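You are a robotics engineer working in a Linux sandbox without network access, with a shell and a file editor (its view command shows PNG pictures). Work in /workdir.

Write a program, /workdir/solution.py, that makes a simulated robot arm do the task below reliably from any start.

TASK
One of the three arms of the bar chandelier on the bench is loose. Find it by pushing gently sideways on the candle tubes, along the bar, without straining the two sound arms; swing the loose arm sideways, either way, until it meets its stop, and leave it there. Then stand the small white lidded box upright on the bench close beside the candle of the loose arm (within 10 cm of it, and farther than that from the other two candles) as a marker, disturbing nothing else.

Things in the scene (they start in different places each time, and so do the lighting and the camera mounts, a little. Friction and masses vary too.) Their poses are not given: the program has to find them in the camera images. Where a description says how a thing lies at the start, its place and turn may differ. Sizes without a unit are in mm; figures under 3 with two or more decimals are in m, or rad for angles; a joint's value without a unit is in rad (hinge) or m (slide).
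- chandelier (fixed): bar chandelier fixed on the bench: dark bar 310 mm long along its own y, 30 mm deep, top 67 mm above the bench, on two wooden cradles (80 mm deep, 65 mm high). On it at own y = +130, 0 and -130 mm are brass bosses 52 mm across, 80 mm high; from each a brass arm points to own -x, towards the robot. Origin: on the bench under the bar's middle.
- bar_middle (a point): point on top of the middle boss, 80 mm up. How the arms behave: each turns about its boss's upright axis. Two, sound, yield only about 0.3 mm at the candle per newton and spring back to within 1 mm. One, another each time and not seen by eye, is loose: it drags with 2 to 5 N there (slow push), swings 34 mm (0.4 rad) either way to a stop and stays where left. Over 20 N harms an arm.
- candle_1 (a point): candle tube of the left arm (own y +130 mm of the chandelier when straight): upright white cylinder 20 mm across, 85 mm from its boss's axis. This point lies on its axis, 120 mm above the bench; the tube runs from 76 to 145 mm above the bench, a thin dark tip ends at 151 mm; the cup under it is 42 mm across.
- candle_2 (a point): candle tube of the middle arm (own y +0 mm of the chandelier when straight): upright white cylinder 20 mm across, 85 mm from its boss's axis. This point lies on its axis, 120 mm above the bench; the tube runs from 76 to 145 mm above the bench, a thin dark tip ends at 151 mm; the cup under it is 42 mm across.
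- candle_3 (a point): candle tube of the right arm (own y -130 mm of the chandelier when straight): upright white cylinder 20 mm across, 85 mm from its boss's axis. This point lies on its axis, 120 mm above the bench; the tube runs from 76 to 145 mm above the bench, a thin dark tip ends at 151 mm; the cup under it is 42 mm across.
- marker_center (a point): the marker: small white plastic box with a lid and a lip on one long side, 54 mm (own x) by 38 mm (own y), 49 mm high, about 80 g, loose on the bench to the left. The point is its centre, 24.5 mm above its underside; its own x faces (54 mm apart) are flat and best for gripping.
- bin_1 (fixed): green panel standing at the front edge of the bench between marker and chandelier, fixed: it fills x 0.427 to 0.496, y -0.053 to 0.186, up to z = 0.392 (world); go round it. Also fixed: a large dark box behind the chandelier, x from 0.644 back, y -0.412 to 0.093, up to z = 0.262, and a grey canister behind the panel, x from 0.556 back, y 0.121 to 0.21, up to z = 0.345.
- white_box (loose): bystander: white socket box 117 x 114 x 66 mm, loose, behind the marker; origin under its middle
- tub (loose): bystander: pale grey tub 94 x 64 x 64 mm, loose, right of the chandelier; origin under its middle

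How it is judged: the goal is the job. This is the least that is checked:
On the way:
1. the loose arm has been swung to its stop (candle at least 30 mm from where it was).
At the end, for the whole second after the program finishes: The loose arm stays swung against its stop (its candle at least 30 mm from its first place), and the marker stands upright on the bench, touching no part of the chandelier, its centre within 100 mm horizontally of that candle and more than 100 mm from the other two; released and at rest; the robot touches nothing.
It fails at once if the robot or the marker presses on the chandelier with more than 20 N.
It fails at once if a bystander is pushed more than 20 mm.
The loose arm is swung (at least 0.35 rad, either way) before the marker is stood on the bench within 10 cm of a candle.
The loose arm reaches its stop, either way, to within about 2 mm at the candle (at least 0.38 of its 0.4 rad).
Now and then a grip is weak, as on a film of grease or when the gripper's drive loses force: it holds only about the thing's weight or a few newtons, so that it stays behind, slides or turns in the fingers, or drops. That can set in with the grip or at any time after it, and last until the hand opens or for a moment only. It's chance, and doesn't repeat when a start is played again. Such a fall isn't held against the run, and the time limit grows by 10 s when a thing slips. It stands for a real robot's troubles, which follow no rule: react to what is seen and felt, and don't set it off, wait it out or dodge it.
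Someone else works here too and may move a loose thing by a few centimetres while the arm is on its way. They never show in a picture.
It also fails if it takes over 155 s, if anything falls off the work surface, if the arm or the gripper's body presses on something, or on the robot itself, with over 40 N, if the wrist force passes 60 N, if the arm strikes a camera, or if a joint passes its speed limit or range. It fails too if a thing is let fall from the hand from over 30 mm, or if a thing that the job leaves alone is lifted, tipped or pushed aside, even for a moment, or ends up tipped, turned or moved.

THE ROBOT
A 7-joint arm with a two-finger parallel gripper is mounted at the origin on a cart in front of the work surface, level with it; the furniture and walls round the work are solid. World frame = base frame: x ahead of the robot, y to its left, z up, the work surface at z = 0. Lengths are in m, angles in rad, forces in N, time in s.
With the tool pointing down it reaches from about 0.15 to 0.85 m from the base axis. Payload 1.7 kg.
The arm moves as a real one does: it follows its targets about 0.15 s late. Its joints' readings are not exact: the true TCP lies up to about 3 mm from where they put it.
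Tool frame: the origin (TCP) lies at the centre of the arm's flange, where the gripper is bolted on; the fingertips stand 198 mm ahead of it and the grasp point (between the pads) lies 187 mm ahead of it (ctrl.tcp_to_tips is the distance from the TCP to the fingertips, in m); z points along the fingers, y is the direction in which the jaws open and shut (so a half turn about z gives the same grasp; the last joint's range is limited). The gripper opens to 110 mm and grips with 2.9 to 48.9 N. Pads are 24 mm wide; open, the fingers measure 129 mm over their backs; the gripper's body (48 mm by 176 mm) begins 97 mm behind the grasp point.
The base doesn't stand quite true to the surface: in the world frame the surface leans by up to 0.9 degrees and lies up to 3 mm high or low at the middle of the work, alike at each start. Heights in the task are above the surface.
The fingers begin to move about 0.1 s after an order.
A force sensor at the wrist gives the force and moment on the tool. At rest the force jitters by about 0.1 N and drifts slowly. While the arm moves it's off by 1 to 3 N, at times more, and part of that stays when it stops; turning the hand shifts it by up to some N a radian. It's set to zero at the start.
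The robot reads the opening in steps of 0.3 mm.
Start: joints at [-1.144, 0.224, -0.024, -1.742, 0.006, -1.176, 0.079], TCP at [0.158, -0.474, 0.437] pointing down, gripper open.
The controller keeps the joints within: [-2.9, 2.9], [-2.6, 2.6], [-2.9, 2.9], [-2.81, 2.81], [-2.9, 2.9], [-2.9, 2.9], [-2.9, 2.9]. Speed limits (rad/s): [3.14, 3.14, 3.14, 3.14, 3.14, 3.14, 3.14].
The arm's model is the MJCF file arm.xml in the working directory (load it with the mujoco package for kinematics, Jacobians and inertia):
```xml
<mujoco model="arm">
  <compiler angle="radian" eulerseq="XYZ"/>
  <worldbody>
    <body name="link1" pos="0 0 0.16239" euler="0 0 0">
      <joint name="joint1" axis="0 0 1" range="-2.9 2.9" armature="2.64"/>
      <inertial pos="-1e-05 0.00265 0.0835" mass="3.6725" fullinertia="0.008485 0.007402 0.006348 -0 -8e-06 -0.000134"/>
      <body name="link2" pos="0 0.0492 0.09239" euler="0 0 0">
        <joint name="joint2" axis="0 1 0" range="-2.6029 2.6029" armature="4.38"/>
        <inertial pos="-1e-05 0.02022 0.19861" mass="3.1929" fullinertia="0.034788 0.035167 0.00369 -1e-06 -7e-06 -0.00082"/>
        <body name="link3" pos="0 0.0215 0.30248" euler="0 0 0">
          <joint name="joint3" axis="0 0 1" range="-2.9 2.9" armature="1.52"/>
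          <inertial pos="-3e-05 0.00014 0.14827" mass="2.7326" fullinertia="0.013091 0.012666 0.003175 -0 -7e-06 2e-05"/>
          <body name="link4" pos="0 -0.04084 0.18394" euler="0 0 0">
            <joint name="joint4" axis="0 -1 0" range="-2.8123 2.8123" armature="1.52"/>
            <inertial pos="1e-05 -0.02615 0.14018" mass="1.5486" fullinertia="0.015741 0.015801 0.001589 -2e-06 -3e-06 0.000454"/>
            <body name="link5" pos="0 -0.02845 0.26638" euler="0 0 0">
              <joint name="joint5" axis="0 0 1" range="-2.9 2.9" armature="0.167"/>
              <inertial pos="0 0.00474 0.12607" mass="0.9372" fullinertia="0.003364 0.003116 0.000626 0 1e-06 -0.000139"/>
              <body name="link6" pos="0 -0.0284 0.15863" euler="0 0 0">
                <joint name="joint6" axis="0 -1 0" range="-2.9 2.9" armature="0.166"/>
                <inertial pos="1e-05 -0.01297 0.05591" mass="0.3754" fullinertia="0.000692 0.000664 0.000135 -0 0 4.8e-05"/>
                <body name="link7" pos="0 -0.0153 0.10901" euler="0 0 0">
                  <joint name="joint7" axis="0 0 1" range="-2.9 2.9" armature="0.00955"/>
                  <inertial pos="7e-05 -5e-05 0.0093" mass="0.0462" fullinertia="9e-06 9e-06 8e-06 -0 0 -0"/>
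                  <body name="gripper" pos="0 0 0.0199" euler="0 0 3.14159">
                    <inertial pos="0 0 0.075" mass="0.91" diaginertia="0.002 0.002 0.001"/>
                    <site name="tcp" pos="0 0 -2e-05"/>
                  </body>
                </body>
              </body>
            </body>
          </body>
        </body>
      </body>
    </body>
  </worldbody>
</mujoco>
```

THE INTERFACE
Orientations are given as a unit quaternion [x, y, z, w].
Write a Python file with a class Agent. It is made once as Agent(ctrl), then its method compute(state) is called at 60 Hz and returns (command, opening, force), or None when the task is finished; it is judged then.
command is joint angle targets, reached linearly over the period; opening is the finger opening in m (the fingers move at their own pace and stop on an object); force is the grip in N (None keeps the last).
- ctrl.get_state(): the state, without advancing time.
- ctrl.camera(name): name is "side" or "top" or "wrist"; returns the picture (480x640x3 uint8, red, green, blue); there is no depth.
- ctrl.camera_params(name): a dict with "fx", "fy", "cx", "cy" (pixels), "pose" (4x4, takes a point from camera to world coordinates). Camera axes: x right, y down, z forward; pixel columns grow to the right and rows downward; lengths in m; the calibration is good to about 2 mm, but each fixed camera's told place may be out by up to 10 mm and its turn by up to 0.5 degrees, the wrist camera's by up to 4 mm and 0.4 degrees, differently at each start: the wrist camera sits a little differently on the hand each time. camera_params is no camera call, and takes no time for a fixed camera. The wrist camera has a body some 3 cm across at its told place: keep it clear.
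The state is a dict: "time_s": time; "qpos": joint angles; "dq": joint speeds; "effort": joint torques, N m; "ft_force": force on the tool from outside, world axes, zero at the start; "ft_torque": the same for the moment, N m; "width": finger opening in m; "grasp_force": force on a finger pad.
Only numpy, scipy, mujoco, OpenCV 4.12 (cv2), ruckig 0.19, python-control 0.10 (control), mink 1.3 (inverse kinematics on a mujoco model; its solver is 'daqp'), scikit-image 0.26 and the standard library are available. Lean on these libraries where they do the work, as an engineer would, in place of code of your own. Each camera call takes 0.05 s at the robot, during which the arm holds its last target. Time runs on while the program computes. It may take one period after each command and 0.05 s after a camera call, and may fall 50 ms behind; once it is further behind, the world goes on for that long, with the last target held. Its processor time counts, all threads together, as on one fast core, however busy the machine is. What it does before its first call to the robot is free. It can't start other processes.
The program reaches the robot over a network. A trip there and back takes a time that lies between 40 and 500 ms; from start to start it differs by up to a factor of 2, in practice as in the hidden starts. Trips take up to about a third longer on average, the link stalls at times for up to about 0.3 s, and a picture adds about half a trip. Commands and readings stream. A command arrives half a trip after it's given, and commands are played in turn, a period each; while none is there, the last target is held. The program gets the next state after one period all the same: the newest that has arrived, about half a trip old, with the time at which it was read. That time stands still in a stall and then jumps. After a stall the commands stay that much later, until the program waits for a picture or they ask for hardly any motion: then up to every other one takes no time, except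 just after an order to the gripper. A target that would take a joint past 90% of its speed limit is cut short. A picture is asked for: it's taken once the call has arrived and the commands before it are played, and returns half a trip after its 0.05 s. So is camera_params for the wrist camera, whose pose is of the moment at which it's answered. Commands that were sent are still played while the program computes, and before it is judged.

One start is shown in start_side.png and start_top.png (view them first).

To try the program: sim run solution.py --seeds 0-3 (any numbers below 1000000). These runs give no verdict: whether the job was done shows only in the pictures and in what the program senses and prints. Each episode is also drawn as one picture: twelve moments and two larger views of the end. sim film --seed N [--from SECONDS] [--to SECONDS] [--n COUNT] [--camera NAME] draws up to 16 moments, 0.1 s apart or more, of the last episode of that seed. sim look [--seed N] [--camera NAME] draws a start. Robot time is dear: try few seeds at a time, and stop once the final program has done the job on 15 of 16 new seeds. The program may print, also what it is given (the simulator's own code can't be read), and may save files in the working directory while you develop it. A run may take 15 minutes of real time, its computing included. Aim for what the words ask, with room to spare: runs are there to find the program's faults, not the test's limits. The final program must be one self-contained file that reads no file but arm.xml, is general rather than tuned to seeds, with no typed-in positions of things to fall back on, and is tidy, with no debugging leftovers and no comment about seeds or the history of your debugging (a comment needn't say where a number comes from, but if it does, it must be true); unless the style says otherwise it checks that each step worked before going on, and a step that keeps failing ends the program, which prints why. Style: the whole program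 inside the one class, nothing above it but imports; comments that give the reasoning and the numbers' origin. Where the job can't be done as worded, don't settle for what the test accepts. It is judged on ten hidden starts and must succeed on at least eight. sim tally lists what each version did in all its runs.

View /workdir/start_side.png

View /workdir/start_top.png

```bash
cd /workdir; ls -la; cat arm.xml | head -5; sim --help; nproc
```

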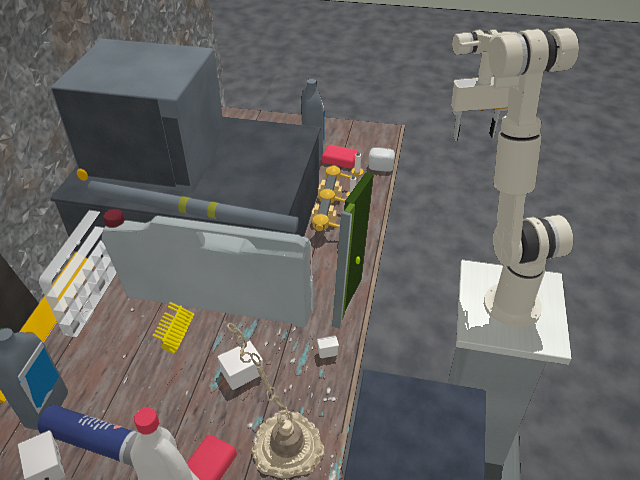

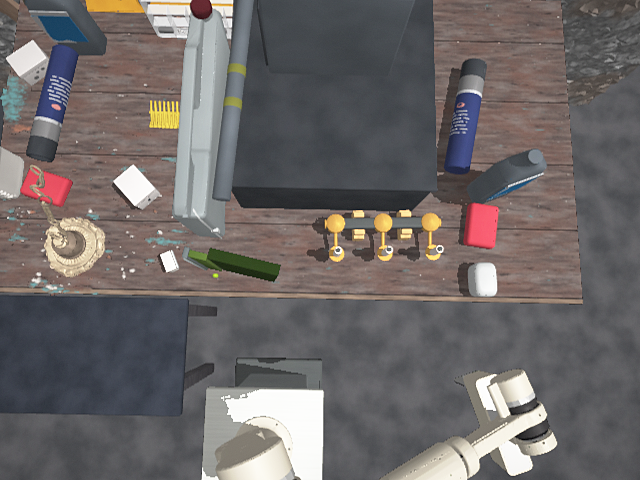

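```text
total 912
drwxr-xr-x  3 agent agent   4096 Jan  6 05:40 .
drwxr-xr-x 23 root  root    4096 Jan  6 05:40 ..
-rw-r--r--  1 agent agent   2394 Jan  1  1970 arm.xml
drwxr-xr-x  2 agent agent   4096 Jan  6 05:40 pics
-rw-r--r--  1 agent agent 469442 Jan  1  1970 start_side.png
-rw-r--r--  1 agent agent 445118 Jan  1  1970 start_top.png
<mujoco model="arm">
  <compiler angle="radian" eulerseq="XYZ"/>
  <worldbody>
    <body name="link1" pos="0 0 0.16239" euler="0 0 0">
      <joint name="joint1" axis="0 0 1" range="-2.9 2.9" armature="2.64"/>
usage: sim [-h] {run,look,film,tally} ...

positional arguments:
  {run,look,film,tally}

options:
  -h, --help            show this help message and exit
4
```

```bash
cd /workdir; sim run --help; sim look --help; sim film --help; for s in 1 2 3; do sim look --seed $s; done; sim look --seed 1 --camera wrist; ls pics
```

```text
usage: sim run [-h] [--seeds SEEDS] [--film] program

positional arguments:
  program

options:
  -h, --help     show this help message and exit
  --seeds SEEDS
  --film
usage: sim look [-h] [--seed SEED] [--camera CAMERA]

options:
  -h, --help       show this help message and exit
  --seed SEED
  --camera CAMERA
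usage: sim film [-h] [--seed SEED] [--from START] [--to STOP] [--n N]
                [--camera CAMERA]

options:
  -h, --help       show this help message and exit
  --seed SEED
  --from START
  --to STOP
  --n N
  --camera CAMERA
picture: /workdir/pics/look_1.png
picture: /workdir/pics/look_2.png
picture: /workdir/pics/look_3.png
picture: /workdir/pics/look_4.png
look_1.png
look_2.png
look_3.png
look_4.png
```

View /workdir/pics/look_1.png

View /workdir/pics/look_2.png

View /workdir/pics/look_3.png

View /workdir/pics/look_4.png

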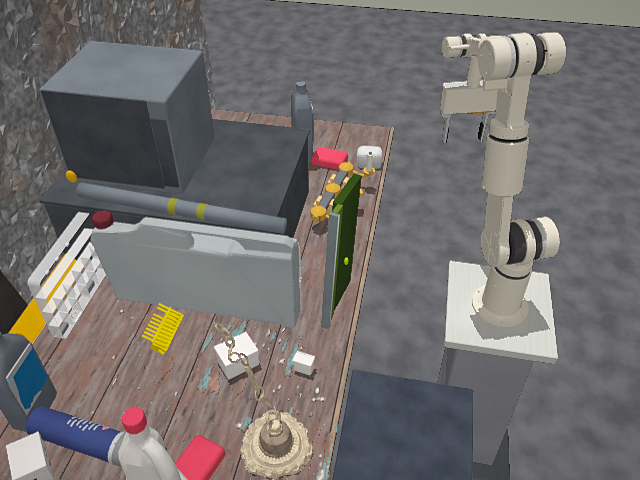

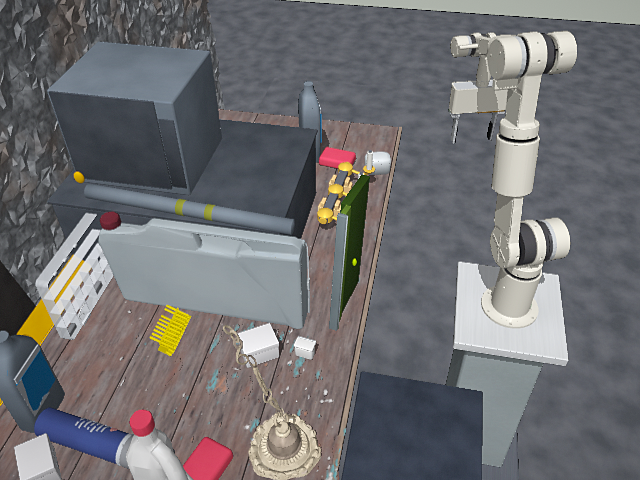

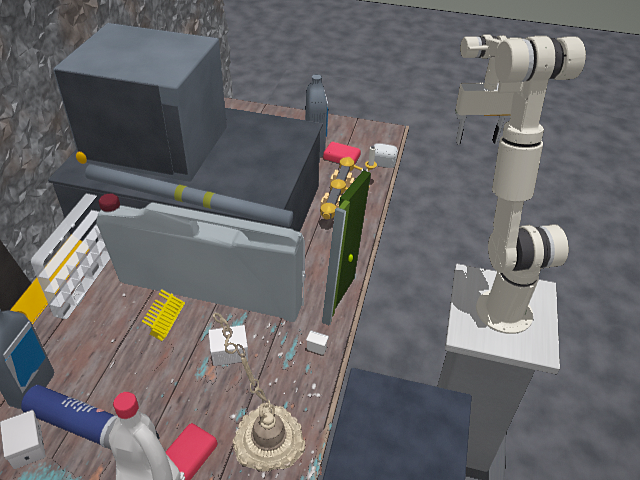

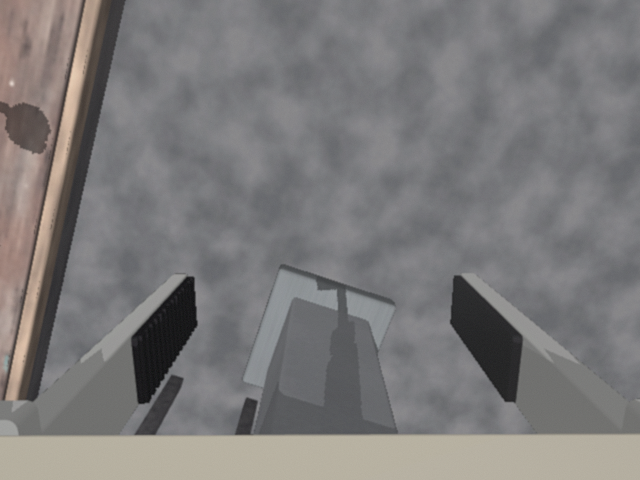

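```bash
cd /workdir; mkdir -p d; cat > grab.py <<'E'
import numpy as np, cv2, pickle, time, os
class Agent:
    def __init__(s,c):
        s.c=c
    def compute(s,st):
        c=s.c; out={'st':st}
        for n in ('top','side','wrist'):
            t=c.get_state()['time_s']
            out[n]=c.camera(n); out[n+'_p']=c.camera_params(n)
            print(n,t,c.get_state()['time_s'],out[n+'_p'])
        print(st, c.tcp_to_tips, [a for a in dir(c) if a[0]!='_'])
        pickle.dump(out,open('/workdir/d/g_%d.pkl'%(time.time()*1000),'wb'))
        return None
E
time sim run grab.py --seeds 0-7 | cut -c1-250 | head -70; ls d
```

```text
seed 0: ran (3.95 s)
  peaks (forces smoothed over 0.04 s; joint_speed as a share of its limit): {'wrist_N': 0.02, 'joint_speed': 0.0}
  printed:
    top 0.0 0.5083 {'fx': 486.9737511806656, 'fy': 486.9737511806656, 'cx': 310.6265536121013, 'cy': 233.0231726547143, 'pose': array([[-2.24729595e-04, -9.84923665e-01,  1.72989375e-01,
             3.72857951e-01],
           [-9.99983564e-01, -7.69711703e-04, -5.68146553e-03,
            -7.83999607e-02],
           [ 5.72896180e-03, -1.72987809e-01, -9.84907304e-01,
             1.36820439e+00],
           [ 0.00000000e+00,  0.00000000e+00,  0.00000000e+00,
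             1.00000000e+00]])}
    side 0.5083 1.2333 {'fx': 609.4182684458015, 'fy': 609.4182684458015, 'cx': 312.42206117082407, 'cy': 235.32920250317807, 'pose': array([[-9.77850262e-01, -1.40765058e-01,  1.54900175e-01,
             2.85594449e-01],
           [-2.09305265e-01,  6.56170362e-01, -7.25004664e-01,
             1.24275145e+00],
           [ 4.14419935e-04, -7.41367422e-01, -6.71099228e-01,
             1.31909849e+00],
           [ 0.00000000e+00,  0.00000000e+00,  0.00000000e+00,
             1.00000000e+00]])}
    wrist 1.2333 2.425 {'fx': 436.6782887918169, 'fy': 436.6782887918169, 'cx': 317.28515776226857, 'cy': 236.7927266659344, 'pose': array([[-9.48865136e-01, -3.07333820e-01, -7.21170988e-02,
             1.84319144e-01],
           [-3.15681197e-01,  9.23353192e-01,  2.18550369e-01,
            -5.37072056e-01],
           [-5.78366219e-04,  2.30140837e-01, -9.73157161e-01,
             4.15039469e-01],
           [ 0.00000000e+00,  0.00000000e+00,  0.00000000e+00,
             1.00000000e+00]])}
    {'time_s': 0.0, 'qpos': array([-1.14430807,  0.22360803, -0.02385731, -1.74298529,  0.00580116,
           -1.17576905,  0.07920275]), 'dq': array([-0.00287427, -0.00129181, -0.00196966, -0.00025119,  0.00132968,
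            0.0047726 ,  0.00066845]), 'effort': array([ 1.41046677e-01, -2.10695890e+01, -6.42369368e-01,  1.04434478e+01,
           -4.63870470e-01,  3.02770479e-02,  1.03410326e-02]), 'ft_force': array([0., 0., 0.]), 'ft_torque': array([-0.00135259, -0.0008749 , -0.00203451]), 'grasp_force': 0.0, 'width': 0.11023999999999999} 0.1985 ['MotionError', 'camera', 'camera_p
seed 1: ran (3.83 s)
  peaks (forces smoothed over 0.04 s; joint_speed as a share of its limit): {'wrist_N': 0.02, 'joint_speed': 0.0}
  printed:
    top 0.0 0.4833 {'fx': 486.9737511806656, 'fy': 486.9737511806656, 'cx': 310.6265536121013, 'cy': 233.0231726547143, 'pose': array([[-0.01891915, -0.98863726,  0.14912553,  0.36763136],
           [-0.99980885,  0.01797148, -0.00769991, -0.08760904],
           [ 0.00493241, -0.1492427 , -0.98878829,  1.36061692],
           [ 0.        ,  0.        ,  0.        ,  1.        ]])}
    side 0.4833 1.1833 {'fx': 609.4182684458015, 'fy': 609.4182684458015, 'cx': 312.42206117082407, 'cy': 235.32920250317807, 'pose': array([[-0.98065856, -0.13496315,  0.14175237,  0.30346088],
           [-0.19568933,  0.66200835, -0.72349888,  1.24741527],
           [ 0.00380443, -0.73724479, -0.67561501,  1.3426346 ],
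           [ 0.        ,  0.        ,  0.        ,  1.        ]])}
    wrist 1.1833 2.3167 {'fx': 436.6782887918169, 'fy': 436.6782887918169, 'cx': 317.28515776226857, 'cy': 236.7927266659344, 'pose': array([[-9.48865124e-01, -3.07333845e-01, -7.21171580e-02,
             1.84325514e-01],
           [-3.15681235e-01,  9.23353149e-01,  2.18550497e-01,
            -5.37070583e-01],
           [-5.78359508e-04,  2.30140978e-01, -9.73157128e-01,
             4.15038348e-01],
           [ 0.00000000e+00,  0.00000000e+00,  0.00000000e+00,
             1.00000000e+00]])}
    {'time_s': 0.0, 'qpos': array([-1.14430632,  0.22360964, -0.02385976, -1.74298704,  0.00580166,
           -1.1757644 ,  0.07919927]), 'dq': array([-0.00245653, -0.00023088,  0.00348067,  0.00222019,  0.00168828,
            0.00260416,  0.0014869 ]), 'effort': array([ 1.42559098e-01, -2.10583352e+01, -6.36959231e-01,  1.04568443e+01,
           -4.53845680e-01,  3.45993159e-02,  1.01648275e-02]), 'ft_force': array([0., 0., 0.]), 'ft_torque': array([ 0.00200767, -0.00459346,  0.00135902]), 'grasp_force': 0.0, 'width': 0.11023999999999999} 0.1985 ['MotionError', 'camera', 'camera_p
seed 2: ran (3.65 s)
  peaks (forces smoothed over 0.04 s; joint_speed as a share of its limit): {'wrist_N': 0.02, 'joint_speed': 0.0}
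  printed:
    top 0.0 0.45 {'fx': 486.9737511806656, 'fy': 486.9737511806656, 'cx': 310.6265536121013, 'cy': 233.0231726547143, 'pose': array([[-2.96986635e-02, -9.84928073e-01,  1.70395658e-01,
             3.57653879e-01],
           [-9.99545809e-01,  3.01359487e-02, -2.01461414e-05,
            -9.69220447e-02],
           [-5.11519230e-03, -1.70318864e-01, -9.85375725e-01,
             1.39406365e+00],
           [ 0.00000000e+00,  0.00000000e+00,  0.00000000e+00,
             1.00000000e+00]])}
    side 0.45 1.1 {'fx': 609.4182684458015, 'fy': 609.4182684458015, 'cx': 312.42206117082407, 'cy': 235.32920250317807, 'pose': array([[-0.97775112, -0.13216482,  0.16289629,  0.30961569],
           [-0.20928251,  0.66742622, -0.71466291,  1.24481106],
           [-0.01426796, -0.7328538 , -0.68023652,  1.33839373],
           [ 0.        ,  0.        ,  0.        ,  1.        ]])}
    wrist 1.1 2.15 {'fx': 436.6782887918169, 'fy': 436.6782887918169, 'cx': 317.28515776226857, 'cy': 236.7927266659344, 'pose': array([[-9.48865195e-01, -3.07333649e-01, -7.21170569e-02,
g_1799214054323.pkl
g_1799214054551.pkl
g_1799214054890.pkl
g_1799214056099.pkl
g_1799214060897.pkl
g_1799214061466.pkl
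g_1799214062167.pkl
g_1799214062593.pkl

real	0m12.789s
user	0m0.025s
sys	0m0.008s
```

```bash
cd /workdir; cat > u.py <<'E'
import numpy as np, cv2, pickle, glob, mujoco
np.set_printoptions(precision=4,suppress=True,linewidth=160)
def proj(p,P):
    T=p['pose']; c=(np.asarray(P)-T[:3,3])@T[:3,:3]
    return np.stack([p['fx']*c[...,0]/c[...,2]+p['cx'],p['fy']*c[...,1]/c[...,2]+p['cy']],-1)
def ortho(img,p,z,x0,x1,y0,y1,r):
    X,Y=np.meshgrid(np.arange(x1,x0,-r),np.arange(y1,y0,-r),indexing='ij')
    uv=proj(p,np.stack([X,Y,X*0+z],-1)).astype(np.float32)
    return cv2.remap(img,uv[...,0],uv[...,1],cv2.INTER_CUBIC)
m=mujoco.MjModel.from_xml_path('/workdir/arm.xml'); d=mujoco.MjData(m)
def fk(q):
    d.qpos[:]=q; mujoco.mj_kinematics(m,d); T=np.eye(4); T[:3,3]=d.site_xpos[0]; T[:3,:3]=d.site_xmat[0].reshape(3,3); return T
E
python -c "
from u import *
o=[]
for f in sorted(glob.glob('d/g_*')):
    g=pickle.load(open(f,'rb'))
    im=ortho(g['top'],g['top_p'],0,.33,.72,-.62,.58,.0015)
    for x in (.4,.5,.6,.7): cv2.line(im,(0,int((.72-x)/.0015)),(10,int((.72-x)/.0015)),(255,255,0))
    for y in np.arange(-.6,.6,.1): cv2.line(im,(int((.58-y)/.0015),250),(int((.58-y)/.0015),260),(255,255,0) if abs(y)>.01 else (255,0,0))
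    o.append(im)
print(fk(g['st']['qpos']));print(np.linalg.inv(fk(g['st']['qpos']))@g['wrist_p']['pose'])
cv2.imwrite('pics/o.png',np.hstack([np.vstack(o[:4]),np.vstack(o[4:])])[...,::-1])
"
```

View /workdir/pics/o.png

```text
[[ 0.3163 -0.9487 -0.0002  0.1581]
 [-0.9487 -0.3163  0.0007 -0.4742]
 [-0.0007 -0.     -1.      0.4367]
 [ 0.      0.      0.      1.    ]]
[[-0.0006 -0.9733 -0.2295  0.068 ]
 [ 1.     -0.0005 -0.0007 -0.005 ]
 [ 0.0006 -0.2295  0.9733  0.0216]
 [ 0.      0.      0.      1.    ]]
```

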